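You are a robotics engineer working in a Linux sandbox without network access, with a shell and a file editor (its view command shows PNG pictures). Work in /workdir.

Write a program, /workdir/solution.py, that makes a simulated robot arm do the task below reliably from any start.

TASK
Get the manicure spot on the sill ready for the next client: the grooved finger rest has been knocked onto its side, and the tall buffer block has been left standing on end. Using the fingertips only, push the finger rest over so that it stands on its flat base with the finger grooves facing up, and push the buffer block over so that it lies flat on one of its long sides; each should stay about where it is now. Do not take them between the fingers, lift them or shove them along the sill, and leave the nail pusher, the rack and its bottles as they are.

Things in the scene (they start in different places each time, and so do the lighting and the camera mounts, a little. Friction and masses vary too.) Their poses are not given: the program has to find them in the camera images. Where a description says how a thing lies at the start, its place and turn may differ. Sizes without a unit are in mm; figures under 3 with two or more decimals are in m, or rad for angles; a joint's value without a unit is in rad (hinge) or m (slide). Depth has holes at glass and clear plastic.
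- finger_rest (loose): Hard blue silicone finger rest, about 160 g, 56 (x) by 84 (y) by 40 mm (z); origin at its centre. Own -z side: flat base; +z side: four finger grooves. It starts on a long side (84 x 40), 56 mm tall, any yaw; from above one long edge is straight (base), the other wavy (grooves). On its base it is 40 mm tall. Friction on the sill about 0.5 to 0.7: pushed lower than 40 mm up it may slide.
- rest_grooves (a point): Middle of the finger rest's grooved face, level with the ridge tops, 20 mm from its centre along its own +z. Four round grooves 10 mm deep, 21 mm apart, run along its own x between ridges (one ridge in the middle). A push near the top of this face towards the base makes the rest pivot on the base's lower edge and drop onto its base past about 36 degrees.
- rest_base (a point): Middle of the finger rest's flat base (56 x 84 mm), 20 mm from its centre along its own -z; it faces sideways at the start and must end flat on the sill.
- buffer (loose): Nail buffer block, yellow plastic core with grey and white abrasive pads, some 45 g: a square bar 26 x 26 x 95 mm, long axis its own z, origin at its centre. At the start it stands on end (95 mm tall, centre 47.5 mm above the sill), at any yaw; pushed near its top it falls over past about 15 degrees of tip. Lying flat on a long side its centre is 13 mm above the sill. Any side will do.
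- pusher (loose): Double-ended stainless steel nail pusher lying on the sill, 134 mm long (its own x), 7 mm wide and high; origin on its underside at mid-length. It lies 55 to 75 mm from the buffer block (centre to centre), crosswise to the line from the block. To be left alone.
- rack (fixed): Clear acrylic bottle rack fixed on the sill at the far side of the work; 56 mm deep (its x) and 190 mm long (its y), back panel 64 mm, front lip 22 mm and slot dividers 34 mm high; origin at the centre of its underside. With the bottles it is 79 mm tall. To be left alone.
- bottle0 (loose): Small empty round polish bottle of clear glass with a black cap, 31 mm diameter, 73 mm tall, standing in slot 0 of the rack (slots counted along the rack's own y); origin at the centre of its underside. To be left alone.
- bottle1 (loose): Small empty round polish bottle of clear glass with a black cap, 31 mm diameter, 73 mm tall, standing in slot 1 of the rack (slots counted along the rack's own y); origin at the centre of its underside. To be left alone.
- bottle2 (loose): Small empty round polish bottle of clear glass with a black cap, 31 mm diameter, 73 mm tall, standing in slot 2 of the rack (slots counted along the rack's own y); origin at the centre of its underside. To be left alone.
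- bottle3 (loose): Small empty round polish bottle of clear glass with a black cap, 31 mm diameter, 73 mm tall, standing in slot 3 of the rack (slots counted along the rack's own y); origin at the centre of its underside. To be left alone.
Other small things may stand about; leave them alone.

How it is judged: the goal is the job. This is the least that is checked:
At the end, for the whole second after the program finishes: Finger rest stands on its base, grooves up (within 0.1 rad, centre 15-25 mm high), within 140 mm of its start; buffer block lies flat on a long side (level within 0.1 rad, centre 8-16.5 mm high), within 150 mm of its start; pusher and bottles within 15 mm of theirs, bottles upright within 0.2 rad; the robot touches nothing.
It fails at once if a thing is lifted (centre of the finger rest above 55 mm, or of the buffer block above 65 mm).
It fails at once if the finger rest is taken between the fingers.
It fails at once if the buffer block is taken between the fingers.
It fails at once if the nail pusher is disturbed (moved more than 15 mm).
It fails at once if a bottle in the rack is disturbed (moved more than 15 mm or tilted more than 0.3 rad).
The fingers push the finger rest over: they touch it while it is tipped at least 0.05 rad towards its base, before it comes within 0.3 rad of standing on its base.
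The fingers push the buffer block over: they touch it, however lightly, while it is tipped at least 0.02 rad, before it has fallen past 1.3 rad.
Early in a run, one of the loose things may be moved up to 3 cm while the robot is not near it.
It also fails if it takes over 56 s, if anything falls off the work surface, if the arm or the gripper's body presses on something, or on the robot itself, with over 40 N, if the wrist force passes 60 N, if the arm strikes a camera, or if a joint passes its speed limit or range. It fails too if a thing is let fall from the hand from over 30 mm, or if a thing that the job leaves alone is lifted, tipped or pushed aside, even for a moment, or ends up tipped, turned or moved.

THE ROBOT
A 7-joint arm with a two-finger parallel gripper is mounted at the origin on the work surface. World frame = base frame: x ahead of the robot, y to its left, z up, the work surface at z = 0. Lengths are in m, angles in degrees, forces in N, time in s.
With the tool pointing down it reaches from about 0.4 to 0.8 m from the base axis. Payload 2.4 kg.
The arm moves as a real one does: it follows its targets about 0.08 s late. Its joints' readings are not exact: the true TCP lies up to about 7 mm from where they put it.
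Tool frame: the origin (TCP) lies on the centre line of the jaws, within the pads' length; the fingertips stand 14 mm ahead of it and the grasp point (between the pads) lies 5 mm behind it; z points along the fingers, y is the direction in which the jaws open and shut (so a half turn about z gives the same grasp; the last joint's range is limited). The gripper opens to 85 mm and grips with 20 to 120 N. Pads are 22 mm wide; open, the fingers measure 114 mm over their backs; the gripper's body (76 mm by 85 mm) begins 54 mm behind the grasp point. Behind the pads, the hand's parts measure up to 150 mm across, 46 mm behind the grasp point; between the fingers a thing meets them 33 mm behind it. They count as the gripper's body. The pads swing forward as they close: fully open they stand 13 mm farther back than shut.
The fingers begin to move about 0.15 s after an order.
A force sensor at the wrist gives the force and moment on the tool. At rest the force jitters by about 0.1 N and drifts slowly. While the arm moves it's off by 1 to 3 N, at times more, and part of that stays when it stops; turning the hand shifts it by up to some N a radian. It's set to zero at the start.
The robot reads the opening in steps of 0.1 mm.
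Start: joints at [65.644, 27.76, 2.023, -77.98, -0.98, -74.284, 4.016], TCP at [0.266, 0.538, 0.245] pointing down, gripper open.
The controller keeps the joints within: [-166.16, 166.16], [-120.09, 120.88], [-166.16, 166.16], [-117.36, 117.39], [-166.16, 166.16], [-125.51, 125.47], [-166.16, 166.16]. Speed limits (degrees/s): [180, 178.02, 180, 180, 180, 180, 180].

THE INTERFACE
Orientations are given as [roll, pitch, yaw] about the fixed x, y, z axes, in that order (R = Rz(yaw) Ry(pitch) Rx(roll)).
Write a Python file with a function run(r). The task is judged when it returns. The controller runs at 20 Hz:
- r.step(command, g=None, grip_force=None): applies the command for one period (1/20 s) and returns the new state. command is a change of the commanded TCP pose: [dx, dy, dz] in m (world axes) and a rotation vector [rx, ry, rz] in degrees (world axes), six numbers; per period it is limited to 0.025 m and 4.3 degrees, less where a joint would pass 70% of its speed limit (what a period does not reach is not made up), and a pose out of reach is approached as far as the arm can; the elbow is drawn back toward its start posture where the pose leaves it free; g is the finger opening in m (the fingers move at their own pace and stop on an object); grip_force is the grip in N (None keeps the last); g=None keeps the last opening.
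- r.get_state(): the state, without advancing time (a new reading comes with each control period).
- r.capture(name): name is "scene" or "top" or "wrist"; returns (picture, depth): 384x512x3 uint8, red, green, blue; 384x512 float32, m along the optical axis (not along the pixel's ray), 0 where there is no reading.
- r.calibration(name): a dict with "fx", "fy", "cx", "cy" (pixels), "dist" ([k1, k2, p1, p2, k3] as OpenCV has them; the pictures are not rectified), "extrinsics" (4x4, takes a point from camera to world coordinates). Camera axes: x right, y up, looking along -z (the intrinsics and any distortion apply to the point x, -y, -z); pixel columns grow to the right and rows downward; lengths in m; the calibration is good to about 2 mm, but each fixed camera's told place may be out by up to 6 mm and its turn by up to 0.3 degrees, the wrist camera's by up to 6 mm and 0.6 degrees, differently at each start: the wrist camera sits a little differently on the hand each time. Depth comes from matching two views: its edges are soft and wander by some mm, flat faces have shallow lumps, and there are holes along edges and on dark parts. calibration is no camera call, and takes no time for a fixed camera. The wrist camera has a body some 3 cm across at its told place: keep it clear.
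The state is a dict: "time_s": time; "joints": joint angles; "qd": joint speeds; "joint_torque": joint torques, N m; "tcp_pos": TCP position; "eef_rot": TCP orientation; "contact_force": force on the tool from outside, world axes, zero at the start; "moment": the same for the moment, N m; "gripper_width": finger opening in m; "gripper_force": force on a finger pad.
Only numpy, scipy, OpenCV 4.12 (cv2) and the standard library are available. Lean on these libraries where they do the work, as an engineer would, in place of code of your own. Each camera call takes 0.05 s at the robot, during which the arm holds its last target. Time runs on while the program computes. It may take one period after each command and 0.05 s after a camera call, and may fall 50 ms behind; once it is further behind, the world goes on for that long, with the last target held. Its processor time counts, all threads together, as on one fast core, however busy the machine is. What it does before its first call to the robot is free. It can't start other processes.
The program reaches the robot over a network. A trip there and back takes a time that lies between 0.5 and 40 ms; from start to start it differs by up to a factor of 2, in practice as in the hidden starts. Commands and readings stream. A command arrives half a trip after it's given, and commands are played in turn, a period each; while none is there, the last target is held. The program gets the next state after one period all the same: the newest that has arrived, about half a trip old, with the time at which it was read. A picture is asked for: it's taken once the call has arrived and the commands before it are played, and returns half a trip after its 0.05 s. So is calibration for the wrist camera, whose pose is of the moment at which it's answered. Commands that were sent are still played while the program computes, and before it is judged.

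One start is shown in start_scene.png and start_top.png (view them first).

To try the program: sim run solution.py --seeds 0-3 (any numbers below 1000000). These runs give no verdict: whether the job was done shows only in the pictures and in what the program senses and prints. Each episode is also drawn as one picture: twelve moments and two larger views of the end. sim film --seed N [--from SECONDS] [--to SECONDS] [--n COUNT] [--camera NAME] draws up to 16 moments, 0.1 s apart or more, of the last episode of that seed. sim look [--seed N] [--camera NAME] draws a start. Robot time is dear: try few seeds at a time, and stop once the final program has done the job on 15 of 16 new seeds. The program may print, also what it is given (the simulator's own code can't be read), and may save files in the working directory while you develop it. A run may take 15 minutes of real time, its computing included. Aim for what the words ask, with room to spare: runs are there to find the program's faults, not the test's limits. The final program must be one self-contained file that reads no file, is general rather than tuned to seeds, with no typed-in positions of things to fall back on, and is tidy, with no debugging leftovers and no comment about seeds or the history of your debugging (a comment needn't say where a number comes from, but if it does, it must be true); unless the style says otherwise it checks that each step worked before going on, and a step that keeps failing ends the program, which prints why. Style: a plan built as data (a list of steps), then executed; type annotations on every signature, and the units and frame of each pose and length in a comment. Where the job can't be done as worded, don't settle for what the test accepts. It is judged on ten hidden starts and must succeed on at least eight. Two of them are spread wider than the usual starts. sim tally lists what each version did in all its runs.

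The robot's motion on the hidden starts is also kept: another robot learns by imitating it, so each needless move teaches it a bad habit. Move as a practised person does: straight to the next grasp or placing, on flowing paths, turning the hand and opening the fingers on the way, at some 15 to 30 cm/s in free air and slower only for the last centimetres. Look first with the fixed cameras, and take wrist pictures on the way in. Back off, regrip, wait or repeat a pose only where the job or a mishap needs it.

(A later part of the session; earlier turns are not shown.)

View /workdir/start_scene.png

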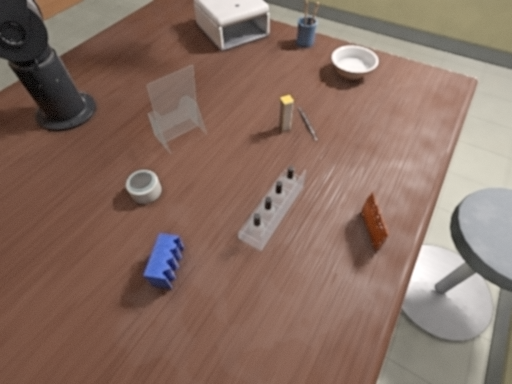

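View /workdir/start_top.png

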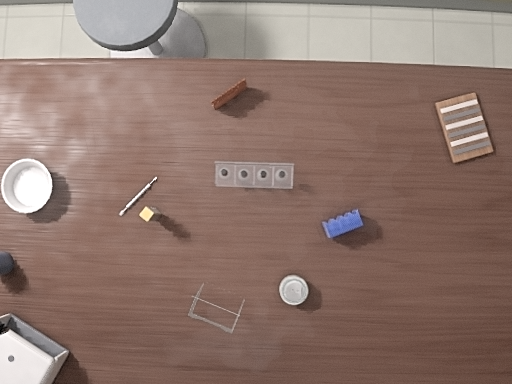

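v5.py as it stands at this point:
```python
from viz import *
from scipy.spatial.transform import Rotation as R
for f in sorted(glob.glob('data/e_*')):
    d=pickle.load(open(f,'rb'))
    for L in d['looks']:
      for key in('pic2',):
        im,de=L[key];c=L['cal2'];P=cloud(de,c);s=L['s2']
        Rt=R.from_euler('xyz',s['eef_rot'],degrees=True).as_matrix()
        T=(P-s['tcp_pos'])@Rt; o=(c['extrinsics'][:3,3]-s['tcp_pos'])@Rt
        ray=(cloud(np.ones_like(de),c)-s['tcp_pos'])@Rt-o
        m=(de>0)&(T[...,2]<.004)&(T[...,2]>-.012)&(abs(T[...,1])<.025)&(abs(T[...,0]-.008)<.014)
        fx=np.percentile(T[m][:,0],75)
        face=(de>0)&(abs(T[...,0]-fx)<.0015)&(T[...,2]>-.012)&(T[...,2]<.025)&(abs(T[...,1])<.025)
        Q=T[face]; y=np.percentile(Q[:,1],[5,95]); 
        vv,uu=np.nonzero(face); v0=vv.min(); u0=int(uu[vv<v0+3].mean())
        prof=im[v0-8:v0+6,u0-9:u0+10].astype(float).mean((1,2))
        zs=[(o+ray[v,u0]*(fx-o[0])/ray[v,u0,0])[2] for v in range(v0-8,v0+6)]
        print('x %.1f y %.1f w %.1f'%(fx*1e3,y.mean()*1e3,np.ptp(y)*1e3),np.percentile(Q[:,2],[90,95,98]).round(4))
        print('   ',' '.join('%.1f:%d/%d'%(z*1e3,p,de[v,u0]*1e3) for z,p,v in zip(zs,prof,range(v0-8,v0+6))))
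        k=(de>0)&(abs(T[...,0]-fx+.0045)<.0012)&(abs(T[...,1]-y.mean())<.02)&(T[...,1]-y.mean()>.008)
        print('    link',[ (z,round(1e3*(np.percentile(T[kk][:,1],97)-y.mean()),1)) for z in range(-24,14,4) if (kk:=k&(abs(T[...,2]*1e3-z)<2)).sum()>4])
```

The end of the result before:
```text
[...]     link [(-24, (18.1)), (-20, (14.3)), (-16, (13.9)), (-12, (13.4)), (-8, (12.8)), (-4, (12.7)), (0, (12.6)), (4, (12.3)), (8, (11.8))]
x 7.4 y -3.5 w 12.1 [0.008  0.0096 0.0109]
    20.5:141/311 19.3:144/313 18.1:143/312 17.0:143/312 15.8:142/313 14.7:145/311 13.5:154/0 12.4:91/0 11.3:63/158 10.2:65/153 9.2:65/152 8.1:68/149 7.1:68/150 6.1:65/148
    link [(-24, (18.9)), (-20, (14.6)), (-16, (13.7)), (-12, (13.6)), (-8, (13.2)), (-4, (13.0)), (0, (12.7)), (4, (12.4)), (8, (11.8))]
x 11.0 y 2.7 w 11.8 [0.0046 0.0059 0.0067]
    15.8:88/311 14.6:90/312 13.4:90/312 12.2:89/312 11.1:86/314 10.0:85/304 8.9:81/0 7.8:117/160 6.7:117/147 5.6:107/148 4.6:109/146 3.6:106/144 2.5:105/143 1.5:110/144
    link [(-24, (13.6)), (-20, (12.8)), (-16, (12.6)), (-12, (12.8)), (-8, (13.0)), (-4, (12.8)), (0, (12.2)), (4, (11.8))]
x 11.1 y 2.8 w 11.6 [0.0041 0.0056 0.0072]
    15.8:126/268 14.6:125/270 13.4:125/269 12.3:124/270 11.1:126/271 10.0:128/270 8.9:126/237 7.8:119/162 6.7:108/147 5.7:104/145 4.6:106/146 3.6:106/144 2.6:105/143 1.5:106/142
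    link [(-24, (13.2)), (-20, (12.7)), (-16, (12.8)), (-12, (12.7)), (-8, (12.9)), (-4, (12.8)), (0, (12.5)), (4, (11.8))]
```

```bash
cd /workdir; python3 - <<'E'
s=open('exp.py').read().split('def run')[0]
s+='''
from scipy.spatial.transform import Rotation as R
def run(r):
    st=r.get_state();cur=st['tcp_pos'].copy()
    def go(p,n):
        nonlocal cur
        t=np.linspace(0,1,n+1)
        for k in np.diff(t*t*(3-2*t)): st=r.step([*((p-cur)*k),0,0,0],g=0.,grip_force=20)
        cur=p; return st
    go(np.array([.49,0.02,.2]),50);go(np.array([.49,0.02,.09]),16);s=go(cur,6)
    im,de=r.capture('wrist');c=r.calibration('wrist');P=cloud(de,c)
    Rt=R.from_euler('xyz',s['eef_rot'],degrees=True).as_matrix();T=(P-s['tcp_pos'])@Rt
    m=(de>0)&(T[...,2]<.004)&(T[...,2]>-.012)&(abs(T[...,1])<.025)&(abs(T[...,0]-.008)<.014)
    fx=np.percentile(T[m][:,0],75)
    Q=T[(de>0)&(abs(T[...,0]-fx)<.0015)&(T[...,2]>-.012)&(T[...,2]<.025)&(abs(T[...,1])<.025)]
    G=P[(de>0)&(abs(P[...,2])<.012)&(np.linalg.norm(P[...,:2]-cur[:2],axis=-1)<.06)]
    z0=np.linalg.lstsq(np.c_[G[:,:2]-cur[:2],np.ones(len(G))],G[:,2],rcond=None)[0][2]
    print('z95',np.percentile(Q[:,2],95),'table',z0)
    go(np.array([.49,0.02,.024]),16);f0=go(cur,5)['contact_force'][2]
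    for i in range(50):
        s=r.step([0,0,-.0004,0,0,0]);f=s['contact_force'][2]-f0
        if f>.7: print('touch',s['tcp_pos'][2],'tip',s['tcp_pos'][2]-z0,f)
        if f>4: break
    for i in range(4): r.step([0,0,.003,0,0,0])
'''
open('exp2.py','w').write(s)
E
sim run exp2.py --seeds 7-7; sim run exp2.py --seeds 9-9
```

```text
seed 7: ran (7.81 s)
  peaks (forces smoothed over 0.04 s; joint_speed as a share of its limit): {'wrist_N': 10.39, 'joint_speed': 0.23}
  printed:
    z95 0.00664125171466353 table 0.000327611883291611
    touch 0.012815519419850215 tip 0.012487907536558604 9.098709383192787
seed 7 drawn, picture: /workdir/pics/film_11_7.png
1 run
seed 9: ran (7.85 s, 0.05 s of it while the program computed)
  peaks (forces smoothed over 0.04 s; joint_speed as a share of its limit): {'wrist_N': 10.43, 'joint_speed': 0.23}
  printed:
    z95 0.0055902494586617104 table 0.0007800646173630448
    touch 0.012814257170356624 tip 0.012034192552993579 9.211862998104579
seed 9 drawn, picture: /workdir/pics/film_12_9.png
1 run
```

```bash
cd /workdir; cat > solution.py <<'E'
"""Tip the finger rest onto its base and the buffer block onto a long side.

The fixed cameras find both things and whatever stands around them. For each
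thing the shut hand then comes down beside it, measures it against the
fingertips with the wrist camera, and pushes with the back of one finger. The
push rises along the arc that the touched point takes about the far bottom
edge, so that the thing pivots instead of sliding.

Lengths are in m, angles in rad and times in s unless noted otherwise.
World frame: the robot's base frame, z up. Tool frame: origin at the TCP, z along
the fingers, y across the jaws. The tool always points down; its yaw is the
heading of tool x about world z. "Height" is measured up from the sill.
"""
from dataclasses import dataclass
from typing import Any, Callable, Optional, Protocol

import cv2
import numpy as np
from scipy.spatial.transform import Rotation

Array = np.ndarray

# Hand, with the fingers shut (m, tool frame).
TIP_AHEAD = 0.014     # fingertips, along z
PAD_SIDE = 0.011      # the pads' side that faces the wrist camera, along x
PAD_END_SEEN = 0.0077  # where that side seems to end in the depth picture, along z
FINGER_BACK = 0.013   # back of a fingertip, along y
# Boxes round fingers, body and wrist camera:
# (centre x, half size x, half size y, underside above the fingertips).
HAND_BOXES = ((0.0, 0.018, 0.030, 0.0), (0.0, 0.040, 0.070, 0.050), (0.074, 0.020, 0.040, 0.120))

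# Motion.
PERIOD = 0.05         # s
ARM_LAG = 0.08        # s
TRAVEL_SPEED = 0.28   # m/s, in free air
NEAR_SPEED = 0.15     # m/s, down to and up from a thing
LOOK_SPEED = 0.08     # m/s, while a wrist picture is taken
PUSH_SPEED = 0.06     # m/s
ACCELERATION = 0.7    # m/s^2, along and across the path
TURN_SPEED = np.radians(75.0)   # rad/s
WRIST_RANGE = np.radians(135.0)  # yaw allowed to either side of the arm's heading
LOOK_ABOVE = 0.050    # m, fingertips above a thing's top for wrist pictures
STAND_OFF = 0.020     # m, gap between finger and thing on the way down
RUN_UP = 0.007        # m, gap at which the finger starts to rise along the arc
BUMP_FORCE = 15.0     # N
MAX_TRIES = 3


class Robot(Protocol):
    """The part of the robot's interface that is used."""

    def step(self, command: list[float], g: Optional[float] = None,
             grip_force: Optional[float] = None) -> dict[str, Any]: ...

    def get_state(self) -> dict[str, Any]: ...

    def capture(self, name: str) -> tuple[Array, Array]: ...

    def calibration(self, name: str) -> dict[str, Any]: ...


class StepFailed(Exception):
    """A step did not have the effect it should have had."""


@dataclass(frozen=True)
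class Thing:
    """A thing to push over; sizes in m, as it stands at the start."""
    name: str
    height: float
    depth: float          # along the push; also its height once it lies
    width: float          # across the push
    grooved: bool         # pushed only from its grooved face, else from any face
    tint: tuple[int, int, int]  # weights of red, green, blue that single out its top
    min_tint: int         # least weighted sum on its top
    push_height: float    # where the fingertips meet it
    release_tilt: float   # rad, the tilt up to which the finger follows it


REST = Thing("finger rest", 0.056, 0.040, 0.084, True, (-1, 0, 1), 10, 0.047, np.radians(50.0))
BUFFER = Thing("buffer block", 0.095, 0.026, 0.026, False, (0, 1, -1), 25, 0.080, np.radians(23.0))
GROOVE_PITCH = 0.021  # m


@dataclass(frozen=True)
class Sighting:
    """Where a standing thing is."""
    centre: Array                # world xy, m
    sill: float                  # world z of the sill under it, m
    headings: tuple[float, ...]  # directions it may be pushed in, rad about world z


@dataclass(frozen=True)
class Stroke:
    """One way of pushing a thing."""
    heading: float  # direction of the push, rad about world z
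    yaw: float      # tool yaw, rad


@dataclass
class Job:
    """What is known about a thing, kept up to date as the plan runs."""
    thing: Thing
    sighting: Sighting
    obstacles: Array                 # n x 3: world x, y and height, m
    last: bool = False               # whether the plan ends with this job
    stroke: Optional[Stroke] = None


@dataclass(frozen=True)
class Waypoint:
    """A corner of a path."""
    tip: Array    # fingertips, world xyz, m
    speed: float  # limit on the way to it, m/s


# ------------------------------------------------------------------ geometry

def unit(heading: float) -> Array:
    """World xy unit vector of a heading (rad)."""
    return np.array([np.cos(heading), np.sin(heading)])


def wrap(angle: float) -> float:
    """The same angle within +-pi."""
    return (angle + np.pi) % (2 * np.pi) - np.pi


def box_distance(points: Array, centre: Array, heading: float,
                 half_along: float, half_across: float) -> Array:
    """Level distance (m, negative inside) of world points from a rectangle in world xy."""
    axes = np.column_stack([unit(heading), unit(heading + np.pi / 2)])
    beyond = np.abs((points[:, :2] - centre) @ axes) - (half_along, half_across)
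    return np.linalg.norm(np.maximum(beyond, 0.0), axis=1) + np.minimum(beyond.max(axis=1), 0.0)


def tool_pose(state: dict[str, Any]) -> Array:
    """4 x 4 transform from the tool frame to the world frame, m."""
    pose = np.eye(4)
    pose[:3, :3] = Rotation.from_euler("xyz", state["eef_rot"], degrees=True).as_matrix()
    pose[:3, 3] = state["tcp_pos"]
    return pose


# ------------------------------------------------------------------- cameras

class Camera:
    """A camera's lens and told pose."""

    def __init__(self, calibration: dict[str, Any], shape: tuple[int, int] = (384, 512)) -> None:
        self.matrix = np.array([[calibration["fx"], 0.0, calibration["cx"]],
                                [0.0, calibration["fy"], calibration["cy"]],
                                [0.0, 0.0, 1.0]])
        self.distortion = np.asarray(calibration["dist"], float)
        self.pose = np.asarray(calibration["extrinsics"], float)  # camera to world, m
        rows, columns = np.indices(shape, np.float32)
        pixels = np.dstack([columns, rows]).reshape(-1, 1, 2)
        flat = cv2.undistortPoints(pixels, self.matrix, self.distortion).reshape(*shape, 2)
        # Each pixel's point at 1 m depth, camera frame.
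        self.rays = np.dstack([flat[..., 0], -flat[..., 1], -np.ones(shape, np.float32)])

    def unproject(self, depth: Array, pose: Array) -> Array:
        """Each pixel's point (m) in the frame that the 4 x 4 camera pose leads to."""
        return cv2.transform(self.rays * depth[..., None], pose[:3])

    def project(self, points: Array) -> Array:
        """Pixel (column, row) of n x 3 world points (m), for a fixed camera."""
        local = (points - self.pose[:3, 3]) @ self.pose[:3, :3] * (1, -1, -1)
        pixels, _ = cv2.projectPoints(local, np.zeros(3), np.zeros(3), self.matrix, self.distortion)
        return pixels.reshape(-1, 2)


class View:
    """A picture with its depth turned into world points and heights above the sill."""

    def __init__(self, camera: Camera, pose: Array, rgb: Array, depth: Array) -> None:
        self.camera = camera
        self.rgb = rgb
        self.eye = pose[:3, 3]                       # world xyz, m
        self.holes = depth <= 0
        self.points = camera.unproject(depth, pose)  # world xyz, m
        self.plane = self.fit_sill()                 # world z = (x, y, 1) . plane
        self.height = self.points[..., 2] - self.sill_at(self.points[..., :2])  # m
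        self.height[self.holes] = 0.0

    def fit_sill(self) -> Array:
        """Coefficients of the plane through the points that lie near world z = 0."""
        points = self.points[::6, ::6][~self.holes[::6, ::6]]
        design = np.column_stack([points[:, :2], np.ones(len(points))])
        plane = np.zeros(3)
        for band in (0.025, 0.010, 0.006):  # m
            near = np.abs(points[:, 2] - design @ plane) < band
            if near.sum() < 200:
                raise StepFailed("the camera does not see the sill")
            plane = np.linalg.lstsq(design[near], points[near, 2], rcond=None)[0]
        return plane.astype(np.float32)

    def sill_at(self, xy: Array) -> Array:
        """World z (m) of the sill under world xy (m)."""
        return xy[..., 0] * self.plane[0] + xy[..., 1] * self.plane[1] + self.plane[2]

    def tinted(self, thing: Thing) -> Array:
        """Mask of the pixels that have the thing's colour."""
        weights = np.array([thing.tint], np.float32)
        return cv2.transform(self.rgb.astype(np.float32), weights) > thing.min_tint

    def select(self, mask: Array) -> Array:
        """n x 3 of world x, y and height (m) for the masked pixels that have a depth."""
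        mask = mask & ~self.holes
        return np.column_stack([self.points[mask][:, :2], self.height[mask]])


def blobs(mask: Array, min_pixels: int) -> list[Array]:
    """A mask for each connected part of at least min_pixels."""
    count, labels, stats, _ = cv2.connectedComponentsWithStats(mask.astype(np.uint8))
    return [labels == i for i in range(1, count) if stats[i, cv2.CC_STAT_AREA] >= min_pixels]


def outline(points: Array) -> tuple[Array, float, float, float]:
    """Least rectangle round world points: centre xy, short and long side (m), and the
    heading of the short side (rad)."""
    centre, (first, second), degrees = cv2.minAreaRect(points[:, :2].astype(np.float32) * 1000)
    heading = np.radians(degrees) + (np.pi / 2 if first > second else 0.0)
    return np.array(centre) / 1000, min(first, second) / 1000, max(first, second) / 1000, heading


def towards_base(top_face: Array, centre: Array, heading: float) -> float:
    """Whichever of heading and its opposite leads from the rest's wavy edge to its straight
    one. top_face: world points (m) of the face that is up; centre: its world xy (m)."""
    along = (top_face[:, :2] - centre) @ unit(heading)
    across = (top_face[:, :2] - centre) @ unit(heading + np.pi / 2)
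    ripple = np.exp(2j * np.pi * across / GROOVE_PITCH)
    ahead, behind = abs(ripple[along > 0.005].sum()), abs(ripple[along < -0.005].sum())
    return heading if behind > ahead else heading + np.pi


def find_standing(view: View, thing: Thing, near: Optional[Array] = None) -> Optional[Sighting]:
    """Find a thing by the colour, height and size of its top; near (world xy, m) narrows
    the search."""
    band = 0.003 + 0.007 * (view.eye[2] - thing.height)  # m; depth noise grows with range
    best, least_error = None, np.inf
    for blob in blobs(view.tinted(thing) & (np.abs(view.height - thing.height) < band), 25):
        face = view.select(blob)
        centre, short, long, heading = outline(face)
        error = max(abs(short / thing.depth - 1), abs(long / thing.width - 1))
        if error > min(0.35, least_error) or (near is not None and np.linalg.norm(centre - near) > 0.08):
            continue
        if thing.grooved:
            # The fingers may hide the end that is farther from the camera.
            across = unit(heading + np.pi / 2)
            hidden = max(thing.width - long - 0.002, 0.0)
            centre = centre + across * np.sign((centre - view.eye[:2]) @ across) * hidden / 2
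            headings = (towards_base(face, centre, heading),)
        else:
            headings = tuple(heading + i * np.pi / 2 for i in range(4))
        best, least_error = Sighting(centre, float(view.sill_at(centre)), headings), error
    return best


def solid_points(view: View, min_height: float) -> Array:
    """World x, y and height (m) of all that stands between min_height and 0.25 m high."""
    smooth = cv2.medianBlur(view.height, 5)
    mask = (smooth > min_height) & (view.height > min_height) & (view.height < 0.25)
    mask[::2], mask[:, ::2] = False, False
    return view.select(mask)


def thin_metal_points(top: View) -> Array:
    """World x, y and height (m) of bright thin things, too low to show in depth."""
    blue = np.ascontiguousarray(top.rgb[..., 2])
    bright = cv2.morphologyEx(blue, cv2.MORPH_TOPHAT, np.ones((7, 7), np.uint8)) > 50
    low = np.abs(top.height) < 0.02
    parts = [top.select(blob) for blob in blobs(bright & low, 15)]
    return np.vstack([np.empty((0, 3)), *parts])


def clear_plastic_points(top: View, side: View) -> Array:
    """World xyz (m) of the places that lie in a depth hole of both fixed cameras."""
    in_top = np.zeros_like(top.holes)
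    for blob in blobs(top.holes, 60):
        in_top |= blob
    in_top[1::2, ::2], in_top[::2, 1::2] = False, False
    rays = top.camera.rays[in_top] @ top.camera.pose[:3, :3].T
    levels = np.arange(0.005, 0.22, 0.01)[:, None, None]  # world z, m
    points = (top.eye + rays * (levels - top.eye[2]) / rays[:, 2:]).reshape(-1, 3)
    if not len(points):
        return points
    in_side = cv2.morphologyEx(side.holes.astype(np.uint8), cv2.MORPH_OPEN, np.ones((5, 5), np.uint8))
    columns, rows = side.camera.project(points).round().astype(int).T
    seen = (rows >= 0) & (rows < in_side.shape[0]) & (columns >= 0) & (columns < in_side.shape[1])
    return points[seen][in_side[rows[seen], columns[seen]] > 0]


def apart_from(points: Array, thing: Thing, sighting: Sighting) -> Array:
    """Those world points (m) that lie near the thing's work area but are not the thing."""
    distance = box_distance(points, sighting.centre, sighting.headings[0],
                            thing.depth / 2, thing.width / 2)
    return points[distance > 0.020]


def mount_error(hand: Array) -> Array:
    """By how much (m, tool frame) the wrist camera misplaces the shut fingertips.
    hand: n x 3 points that it sees, tool frame, m."""
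    pads = hand[(np.abs(hand[:, 0] - 0.008) < 0.014) & (np.abs(hand[:, 1]) < 0.025)
                & (hand[:, 2] > -0.012) & (hand[:, 2] < 0.025)]
    if len(pads) < 100:
        raise StepFailed("the wrist camera does not see the fingertips")
    x = np.percentile(pads[pads[:, 2] < 0.004, 0], 75)
    side = pads[np.abs(pads[:, 0] - x) < 0.0015]
    y = np.percentile(side[:, 1], [5, 95]).mean()
    return np.array([x - PAD_SIDE, y, np.percentile(side[:, 2], 95) - PAD_END_SEEN])


# -------------------------------------------------------------------- motion

def rounded_path(start: Array, waypoints: list[Waypoint]) -> tuple[Array, Array]:
    """Dense world points (m) from start past the waypoints, each corner rounded off with a
    parabola, and the speed limit (m/s) at each point."""
    corners = [start] + [waypoint.tip for waypoint in waypoints]
    t = np.linspace(0.0, 1.0, 40, endpoint=False)[:, None]
    points, limits, here = [], [], start
    for i in range(1, len(corners) - 1):
        before, corner, after = corners[i - 1:i + 2]
        ends = []
        for other, outermost in ((before, i == 1), (after, i == len(corners) - 2)):
            share = min(0.9 if outermost else 0.5, 0.12 / max(np.linalg.norm(other - corner), 1e-6))
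            ends.append(corner + share * (other - corner))
        points += [here + t * (ends[0] - here),
                   (1 - t) ** 2 * ends[0] + 2 * t * (1 - t) * corner + t ** 2 * ends[1]]
        limits += [np.full(len(t), waypoints[i - 1].speed),
                   np.linspace(waypoints[i - 1].speed, waypoints[i].speed, len(t))]
        here = ends[1]
    points += [here + t * (corners[-1] - here), corners[-1][None]]
    limits.append(np.full(len(t) + 1, waypoints[-1].speed))
    path, limit = np.vstack(points), np.concatenate(limits)
    distinct = np.r_[True, np.linalg.norm(np.diff(path, axis=0), axis=1) > 1e-7]
    return path[distinct], limit[distinct]


class Arm:
    """The robot, moved by its shut fingertips, and its cameras."""

    def __init__(self, robot: Robot) -> None:
        self.robot = robot
        self.state = robot.get_state()
        self.cameras = {name: Camera(robot.calibration(name)) for name in ("top", "scene", "wrist")}
        self.mount = np.linalg.inv(tool_pose(self.state)) @ self.cameras["wrist"].pose  # to tool, m
        self.tip = self.read_tip()                          # commanded, world xyz, m
        self.yaw = np.radians(self.state["eef_rot"][2])     # commanded, rad
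        self.velocity = np.zeros(3)                         # commanded, world, m/s

    def read_tip(self) -> Array:
        """World xyz (m) of the shut fingertips according to the joints."""
        return (tool_pose(self.state) @ (0.0, 0.0, TIP_AHEAD, 1.0))[:3]

    def command(self, tip: Array, yaw: float) -> None:
        """Head for tip (world xyz, m) and yaw (rad) for one period."""
        change = [*(tip - self.tip), 0.0, 0.0, np.degrees(yaw - self.yaw)]
        self.state = self.robot.step(change, g=0.0, grip_force=20.0)
        self.velocity, self.tip, self.yaw = (tip - self.tip) / PERIOD, tip, yaw

    def settle(self) -> None:
        """Come to rest and take the pose that was reached as the commanded one."""
        for _ in range(7):
            self.command(self.tip, self.yaw)
        self.tip = self.read_tip()
        self.yaw += wrap(np.radians(self.state["eef_rot"][2]) - self.yaw)

    def follow(self, waypoints: list[Waypoint], yaw: float, end_speed: float,
               turn_share: float = 1.0, guarded: bool = True) -> None:
        """Flow past the waypoints from the present speed to end_speed (m/s), turning to yaw
        (rad) within the first turn_share of the way. If guarded, a bump ends the move."""
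        path, speed = rounded_path(self.tip, waypoints)
        if len(path) < 3:
            return
        lengths = np.linalg.norm(np.diff(path, axis=0), axis=1)
        travelled = np.r_[0.0, np.cumsum(lengths)]
        phase = np.minimum(travelled / (turn_share * travelled[-1]), 1.0)
        yaws = self.yaw + (yaw - self.yaw) * phase ** 2 * (3 - 2 * phase)

        bend = np.gradient(np.gradient(path, travelled, axis=0), travelled, axis=0)
        speed = np.minimum(speed, np.sqrt(ACCELERATION / (np.linalg.norm(bend, axis=1) + 1e-6)))
        speed = np.minimum(speed, TURN_SPEED / (np.abs(np.gradient(yaws, travelled)) + 1e-6))
        speed[0] = min(speed[0], np.linalg.norm(self.velocity))
        speed[-1] = min(speed[-1], end_speed)
        gain = 2 * ACCELERATION * travelled  # speed^2 may change by no more than this does
        squared = np.minimum.accumulate(speed ** 2 - gain) + gain
        squared = np.minimum.accumulate((squared + gain)[::-1])[::-1] - gain
        speed = np.sqrt(np.maximum(squared, 1e-8))

        times = np.r_[0.0, np.cumsum(2 * lengths / (speed[1:] + speed[:-1]))]
        poses = np.column_stack([path, yaws])
        for time in np.linspace(0.0, times[-1], int(np.ceil(times[-1] / PERIOD)) + 1)[1:]:
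            pose = np.array([np.interp(time, times, column) for column in poses.T])
            self.command(pose[:3], pose[3])
            force = np.linalg.norm(self.state["contact_force"])
            if guarded and force > BUMP_FORCE:
                raise StepFailed(f"the hand met something with {force:.0f} N")

    def look(self, name: str) -> View:
        """Take a picture. A wrist picture is placed by the fingertips that show in it."""
        camera = self.cameras[name]
        rgb, depth = self.robot.capture(name)
        if name != "wrist":
            return View(camera, camera.pose, rgb, depth)
        mount = self.mount.copy()
        mount[:3, 3] -= mount_error(camera.unproject(depth, mount)[(depth > 0) & (depth < 0.18)])
        return View(camera, tool_pose(self.state) @ mount, rgb, depth)


# ----------------------------------------------------------- choosing a push

def stroke_point(job: Job, heading: float, advance: float, height: float) -> Array:
    """World xyz (m) of the fingertips when the leading finger's back is advance (m) past
    the face that is pushed, at height (m)."""
    reach = advance - job.thing.depth / 2 - FINGER_BACK
    return np.r_[job.sighting.centre + reach * unit(heading), job.sighting.sill + height]


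def landing_box(thing: Thing, sighting: Sighting, heading: float) -> tuple[Array, float, float, float]:
    """Where the thing comes to lie: centre (world xy, m), heading, half length and width (m)."""
    centre = sighting.centre + (thing.depth + thing.height) / 2 * unit(heading)
    return centre, heading, thing.height / 2, thing.width / 2


def clearances(job: Job, stroke: Stroke) -> tuple[float, float]:
    """Room (m) round the place where the thing lands, and round the hand as it pushes."""
    thing, points = job.thing, job.obstacles
    landing = box_distance(points, *landing_box(thing, job.sighting, stroke.heading)).min(initial=1.0)
    half_sweep = (STAND_OFF + 1.5 * thing.depth) / 2
    middle = stroke_point(job, stroke.heading, half_sweep - STAND_OFF, 0.0)[:2]
    hand = 1.0
    for x, half_x, half_y, underside in HAND_BOXES:
        beside = box_distance(points, middle + x * unit(stroke.yaw), stroke.yaw, half_x, half_y + half_sweep)
        below = thing.push_height - RUN_UP + underside - points[:, 2]
        hand = min(hand, np.maximum(beside, below).min(initial=1.0))
    return float(landing), float(hand)


def choose_stroke(arm: Arm, job: Job) -> Stroke:
    """The push with room to spare for thing and hand; among those, the one that takes the
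    least turning and travel."""
    arm_heading = np.arctan2(job.sighting.centre[1], job.sighting.centre[0])
    best, best_score = None, -np.inf
    for heading in job.sighting.headings:
        for side in (-np.pi / 2, np.pi / 2):
            twist = wrap(heading + side - arm_heading)
            stroke = Stroke(heading, arm_heading + twist)
            landing, hand = clearances(job, stroke)
            if abs(twist) > WRIST_RANGE or min(landing, hand) < -0.005:
                continue
            travel = np.linalg.norm(stroke_point(job, heading, -STAND_OFF, 0.0)[:2] - arm.tip[:2])
            score = (min(landing, 0.050) + min(hand, 0.025)
                     - 0.004 * abs(stroke.yaw - arm.yaw) - 0.04 * travel)
            if score > best_score:
                best, best_score = stroke, score
    if best is None:
        raise StepFailed("there is no room to push it over")
    return best


def travel_height(job: Job, start: Array, goal: Array) -> float:
    """Least height (m) of the fingertips that takes the hand safely from start to goal
    (world xyz, m), however it is turned."""
    line = goal[:2] - start[:2]
    aside = box_distance(job.obstacles, start[:2] + line / 2, np.arctan2(line[1], line[0]),
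                         np.linalg.norm(line) / 2, 0.0)
    height = 0.0
    for x, half_x, half_y, underside in HAND_BOXES:
        under = aside < np.hypot(x + half_x, half_y) + 0.015
        height = max(height, job.obstacles[under, 2].max(initial=0.0) - underside + 0.030)
    return height


# --------------------------------------------------------------------- steps

def approach(arm: Arm, job: Job) -> None:
    """Travel to above the face to be pushed, shutting and turning the hand on the way."""
    job.stroke = choose_stroke(arm, job)
    goal = stroke_point(job, job.stroke.heading, -STAND_OFF, job.thing.height + LOOK_ABOVE)
    level = max(goal[2] + 0.040, travel_height(job, arm.tip, goal))  # world z, m
    waypoints = [Waypoint(np.r_[goal[:2], level], TRAVEL_SPEED), Waypoint(goal, NEAR_SPEED)]
    if arm.tip[2] < level or arm.velocity[2] > 0.01:
        waypoints.insert(0, Waypoint(np.r_[arm.tip[:2], max(level, arm.tip[2] + 0.020)], TRAVEL_SPEED))
    arm.follow(waypoints, job.stroke.yaw, LOOK_SPEED, turn_share=0.95)
    if np.linalg.norm(arm.read_tip() + ARM_LAG * arm.velocity - arm.tip) > 0.006:
        arm.settle()
        if np.linalg.norm(arm.tip - goal) > 0.030:
            raise StepFailed("the arm did not get there")
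    if arm.state["gripper_width"] > 0.003:
        raise StepFailed("the fingers did not shut")


def aim(arm: Arm, job: Job) -> None:
    """Measure the thing against the fingertips, and see that the chosen push still suits."""
    view = arm.look("wrist")
    sighting = find_standing(view, job.thing, job.sighting.centre)
    if sighting is None:
        raise StepFailed("the wrist camera does not find it standing")
    job.sighting = sighting
    around = solid_points(view, 0.003)
    around = around[around[:, 2] < job.thing.height + LOOK_ABOVE / 2]  # without the hand
    job.obstacles = np.vstack([job.obstacles, apart_from(around, job.thing, sighting)])

    turns = np.array([wrap(heading - job.stroke.heading) for heading in sighting.headings])
    turn = turns[np.abs(turns).argmin()]
    if abs(turn) > np.radians(50.0):
        raise StepFailed("it does not face the way it seemed to")
    job.stroke = Stroke(job.stroke.heading + turn, job.stroke.yaw + turn)
    room = min(clearances(job, job.stroke))
    if room < 0.015 and min(clearances(job, choose_stroke(arm, job))) > room + 0.010:
        raise StepFailed("something is in the way of the chosen push")


def push(arm: Arm, job: Job) -> None:
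    """Dip beside the thing, carry it over its far bottom edge, and rise, all in one sweep."""
    thing, heading = job.thing, job.stroke.heading
    radius = np.hypot(thing.depth, thing.push_height)
    lean = np.arctan2(thing.depth, thing.push_height)
    low = thing.push_height - RUN_UP * np.tan(lean)
    # Rows of (advance past the face, height, speed).
    profile = [(-STAND_OFF, thing.height + 0.015, NEAR_SPEED),
               (-STAND_OFF, low - 0.002, NEAR_SPEED),
               (-RUN_UP, low, PUSH_SPEED)]
    profile += [(thing.depth - radius * np.sin(lean - tilt), radius * np.cos(lean - tilt), PUSH_SPEED)
                for tilt in np.linspace(0.0, thing.release_tilt, 7)]
    advance, height, _ = profile[-1]
    profile += [(advance + 0.008, height, PUSH_SPEED),
                (advance + 0.008, thing.height + LOOK_ABOVE + 0.010, NEAR_SPEED)]
    waypoints = [Waypoint(stroke_point(job, heading, advance, height), speed)
                 for advance, height, speed in profile]
    arm.follow(waypoints, job.stroke.yaw, 0.0 if job.last else LOOK_SPEED, turn_share=0.25)


def lies_flat(view: View, job: Job) -> bool:
    """Whether the thing lies level, and the rest grooves up, where it should have landed."""
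    thing = job.thing
    raised = view.select((view.height > thing.depth - 0.013) & (view.height < thing.height + 0.020))
    box = landing_box(thing, job.sighting, job.stroke.heading)
    body = raised[box_distance(raised, *box) < 0.030]
    if thing.grooved:
        tinted = view.select(view.tinted(thing) & (view.height < thing.height + 0.020))
        body = tinted[(box_distance(tinted, *box) < 0.030) & (tinted[:, 2] > thing.depth - 0.013)]
    if len(body) < 200 or abs(np.percentile(body[:, 2], 97) - thing.depth) > 0.004:
        return False
    level_share = np.mean(body[:, 2] > thing.depth - 0.003)
    return bool(level_share < 0.5 if thing.grooved else level_share > 0.5)


def confirm(arm: Arm, job: Job) -> None:
    """See that the thing went over, giving it a moment more if it has not come to rest."""
    if not lies_flat(arm.look("wrist"), job):
        arm.settle()
        if not lies_flat(arm.look("wrist"), job):
            raise StepFailed("it does not lie as it should")


def rise(arm: Arm, job: Job) -> None:
    """After a mishap, go straight up to well above the thing and stop there."""
    level = max(arm.tip[2], job.sighting.sill + job.thing.height + 2 * LOOK_ABOVE)  # world z, m
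    arm.follow([Waypoint(np.r_[arm.tip[:2], level], NEAR_SPEED)], arm.yaw, 0.0, guarded=False)
    arm.settle()


def find_again(arm: Arm, job: Job) -> None:
    """After a mishap, find the standing thing with whichever camera sees it."""
    for name in ("wrist", "top", "scene"):
        sighting = find_standing(arm.look(name), job.thing, job.sighting.centre)
        if sighting is not None:
            job.sighting = sighting
            return
    raise StepFailed("no camera finds it standing")


# ---------------------------------------------------------------------- plan

@dataclass(frozen=True)
class Step:
    """One entry of the plan: an action that raises StepFailed unless it works."""
    action: Callable[[Arm, Job], None]
    job: Job


def survey(arm: Arm) -> list[Job]:
    """Find both things and their surroundings with the fixed cameras, nearest thing first."""
    for _ in range(MAX_TRIES):
        top, side = arm.look("top"), arm.look("scene")
        found = {thing: find_standing(top, thing) or find_standing(side, thing) for thing in (REST, BUFFER)}
        missing = [thing.name for thing, sighting in found.items() if sighting is None]
        if not missing:
            break
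    else:
        raise StepFailed(f"the fixed cameras do not find the {' or the '.join(missing)}")
    points = np.vstack([solid_points(top, 0.012), thin_metal_points(top), clear_plastic_points(top, side)])
    rest, buffer = (Job(thing, found[thing], apart_from(points, thing, found[thing]))
                    for thing in (REST, BUFFER))

    # The rest has only one way to fall, which the buffer block must leave free.
    centre, heading, half_length, half_width = landing_box(REST, rest.sighting, rest.sighting.headings[0])
    reserved = [np.r_[centre + along * unit(heading) + across * unit(heading + np.pi / 2), REST.depth]
                for along in np.linspace(-half_length, half_length, 5)
                for across in np.linspace(-half_width, half_width, 7)]
    buffer.obstacles = np.vstack([buffer.obstacles, reserved])

    to_rest, to_buffer = (np.linalg.norm(job.sighting.centre - arm.tip[:2]) for job in (rest, buffer))
    jobs = [rest, buffer] if to_rest < to_buffer else [buffer, rest]
    jobs[-1].last = True
    return jobs


def steps_for(job: Job) -> list[Step]:
    """The steps that push one thing over."""
    return [Step(action, job) for action in (approach, aim, push, confirm)]


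def execute(arm: Arm, plan: list[Step]) -> None:
    """Run the plan. When a step fails its job starts afresh, up to MAX_TRIES times in all."""
    failures = {REST: 0, BUFFER: 0}
    while plan:
        step, *plan = plan
        job = step.job
        try:
            step.action(arm, job)
        except StepFailed as failure:
            reason = f"{job.thing.name}, {step.action.__name__}: {failure}"
            failures[job.thing] += 1
            rise(arm, job)
            if failures[job.thing] == MAX_TRIES:
                raise StepFailed(reason) from failure
            print(f"Trying again ({reason}).")
            others = [later for later in plan if later.job is not job]
            plan = [Step(find_again, job), *steps_for(job), *others]


def run(r: Robot) -> None:
    """Do the task, or print why it was given up."""
    arm = Arm(r)
    try:
        execute(arm, [step for job in survey(arm) for step in steps_for(job)])
    except StepFailed as failure:
        print(f"Stopped: {failure}.")
    else:
        print("Done: the finger rest stands on its base and the buffer block lies flat.")
E
cat > off.py <<'E'
import pickle,glob,time,sys,cv2,numpy as np
import solution as S
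class Fake:
    def __init__(s,d): s.d=d; s.log=[]
    def get_state(s): return s.d['state']
    def calibration(s,n): return s.d[n][1]
    def capture(s,n): return s.d[n][0]
ims=[]
for f in sorted(glob.glob(sys.argv[1])):
    d=pickle.load(open(f,'rb')); t=time.process_time(); arm=S.Arm(Fake(d)); t1=time.process_time(); jobs=S.survey(arm); t2=time.process_time()
    im=d['top'][0][0][...,::-1].copy(); cam=arm.cameras['top']
    for p,z in zip(cam.project(jobs[0].obstacles).astype(int),jobs[0].obstacles[:,2]): cv2.circle(im,tuple(map(int,p)),0,(0,255,0) if z<.09 else (0,0,255) if z<.13 else (255,0,255),-1)
    side=arm.look('scene')
    for j in jobs:
        t3=time.process_time();st=S.choose_stroke(arm,j);t4=time.process_time(); s2=S.find_standing(side,j.thing)
        print(f[-9:-4],j.thing.name,j.sighting.centre.round(3),'head %.0f yaw %.0f'%(np.degrees(S.wrap(st.heading)),np.degrees(st.yaw)),np.round(S.clearances(j,st),3),'th %.3f'%S.travel_height(j,arm.tip,np.r_[j.sighting.centre,0]),len(j.obstacles),'t %.2f %.2f %.3f'%(t1-t,t2-t1,t4-t3),'scene',s2 and (s2.centre.round(3),int(np.degrees(S.wrap(s2.headings[0]-st.heading)))))
        a,b=cam.project(np.array([np.r_[j.sighting.centre,j.thing.height],np.r_[j.sighting.centre+.1*S.unit(st.heading),j.thing.height]])).astype(int)
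        cv2.arrowedLine(im,tuple(map(int,a)),tuple(map(int,b)),(0,255,255),1)
        arm.tip=np.r_[j.sighting.centre,.1];arm.yaw=st.yaw
        for L in d.get('looks',[]):
            if L['top']==j.thing.height:
                arm.state=L['s0'];d['wrist']=(L['pic'],d['wrist'][1]);t=time.process_time();v=arm.look('wrist');w=S.find_standing(v,j.thing,j.sighting.centre)
                print('      wrist',w.centre.round(4),round(w.sill,4),np.degrees([S.wrap(h-st.heading) for h in w.headings]).round(1),round(time.process_time()-t,3))
    ims.append(im)
while len(ims)%3: ims.append(im*0)
cv2.imwrite('m.png',np.vstack([np.hstack(ims[i:i+3]) for i in range(0,len(ims),3)]))
E
OMP_NUM_THREADS=1 OPENBLAS_NUM_THREADS=1 python3 off.py 'data/[eg]_*'
```

View /workdir/m.png

```text
06248 buffer block [0.536 0.215] head -60 yaw 30 [0.075 0.062] th 0.280 10901 t 0.06 0.13 0.039 scene (array([0.538, 0.222]), 89)
      wrist [0.5354 0.2252] -0.0009 [ 100.5 -169.5  -79.5   10.5] 0.016
06248 finger rest [ 0.521 -0.211] head 91 yaw 1 [0.079 0.075] th 0.128 10749 t -0.23 0.13 0.012 scene (array([ 0.522, -0.207]), -2)
      wrist [ 0.5104 -0.2116] -0.0009 [-2.1] 0.015
80587 finger rest [0.535 0.256] head -61 yaw 29 [0.122 0.08 ] th 0.139 9666 t 0.07 0.09 0.012 scene (array([0.537, 0.254]), -1)
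      wrist [0.5445 0.2644] -0.0014 [-0.4] 0.016
80587 buffer block [ 0.537 -0.18 ] head 49 yaw -41 [0.052 0.063] th 0.090 9808 t -0.16 0.09 0.037 scene (array([ 0.543, -0.18 ]), 9)
      wrist [ 0.5391 -0.1739] -0.0008 [   5.9   95.9 -174.1  -84.1] 0.014
80495 finger rest [0.574 0.148] head 52 yaw 142 [0.093 0.037] th 0.143 10423 t 0.07 0.11 0.010 scene (array([0.574, 0.155]), -2)
      wrist [0.5716 0.1535] -0.0011 [-0.4] 0.017
80495 buffer block [ 0.57  -0.189] head -41 yaw 49 [0.082 0.062] th 0.093 10574 t -0.18 0.11 0.037 scene (array([ 0.572, -0.188]), 176)
      wrist [ 0.5695 -0.1902] 0.0001 [ 89. 179. -91.  -1.] 0.014
87791 buffer block [0.568 0.177] head -118 yaw -28 [0.051 0.058] th 0.272 7833 t 0.07 0.08 0.029 scene (array([0.556, 0.176]), -80)
      wrist [0.5577 0.1823] -0.0014 [-177.4  -87.4    2.6   92.6] 0.013
87791 finger rest [ 0.596 -0.198] head -66 yaw 24 [0.196 0.086] th 0.128 7684 t -0.15 0.08 0.007 scene (array([ 0.586, -0.198]), 0)
      wrist [ 0.6095 -0.1869] -0.0014 [-1.6] 0.016
38746 buffer block [0.532 0.199] head 58 yaw 148 [0.064 0.059] th 0.275 10672 t 0.07 0.06 0.039 scene (array([0.529, 0.203]), 2)
38746 finger rest [ 0.494 -0.182] head -145 yaw -55 [0.065 0.067] th 0.132 10521 t 0.07 0.06 0.009 scene (array([ 0.494, -0.177]), 1)
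16329 finger rest [0.554 0.18 ] head 40 yaw 130 [0.024 0.036] th 0.277 13963 t 0.07 0.05 0.008 scene (array([0.553, 0.182]), 4)
16329 buffer block [ 0.532 -0.214] head -35 yaw 55 [0.049 0.062] th 0.091 14090 t 0.07 0.05 0.030 scene (array([ 0.536, -0.215]), 93)
48434 buffer block [0.507 0.248] head 158 yaw 68 [0.064 0.063] th 0.266 9472 t 0.04 0.05 0.021 scene (array([0.51 , 0.235]), -94)
48434 finger rest [ 0.539 -0.216] head -9 yaw 81 [0.086 0.057] th 0.129 9317 t 0.04 0.05 0.005 scene (array([ 0.543, -0.224]), 1)
75151 finger rest [0.525 0.187] head 24 yaw 114 [0.113 0.019] th 0.140 14186 t 0.04 0.04 0.008 scene (array([0.516, 0.191]), 0)
75151 buffer block [ 0.586 -0.175] head 27 yaw 117 [0.079 0.062] th 0.090 14328 t 0.04 0.04 0.031 scene (array([ 0.58 , -0.174]), 6)
24227 buffer block [0.585 0.228] head -65 yaw 25 [0.057 0.062] th 0.142 10995 t 0.07 0.06 0.040 scene (array([0.587, 0.221]), -170)
24227 finger rest [ 0.536 -0.22 ] head 89 yaw -1 [0.091 0.086] th 0.129 10857 t 0.07 0.06 0.010 scene (array([ 0.54 , -0.224]), 1)
05794 finger rest [0.515 0.216] head 151 yaw 61 [0.097 0.084] th 0.138 13661 t 0.07 0.08 0.013 scene (array([0.518, 0.218]), 5)
05794 buffer block [ 0.623 -0.222] head 111 yaw 21 [0.065 0.062] th 0.092 13805 t 0.07 0.08 0.049 scene (array([ 0.629, -0.22 ]), 0)
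```

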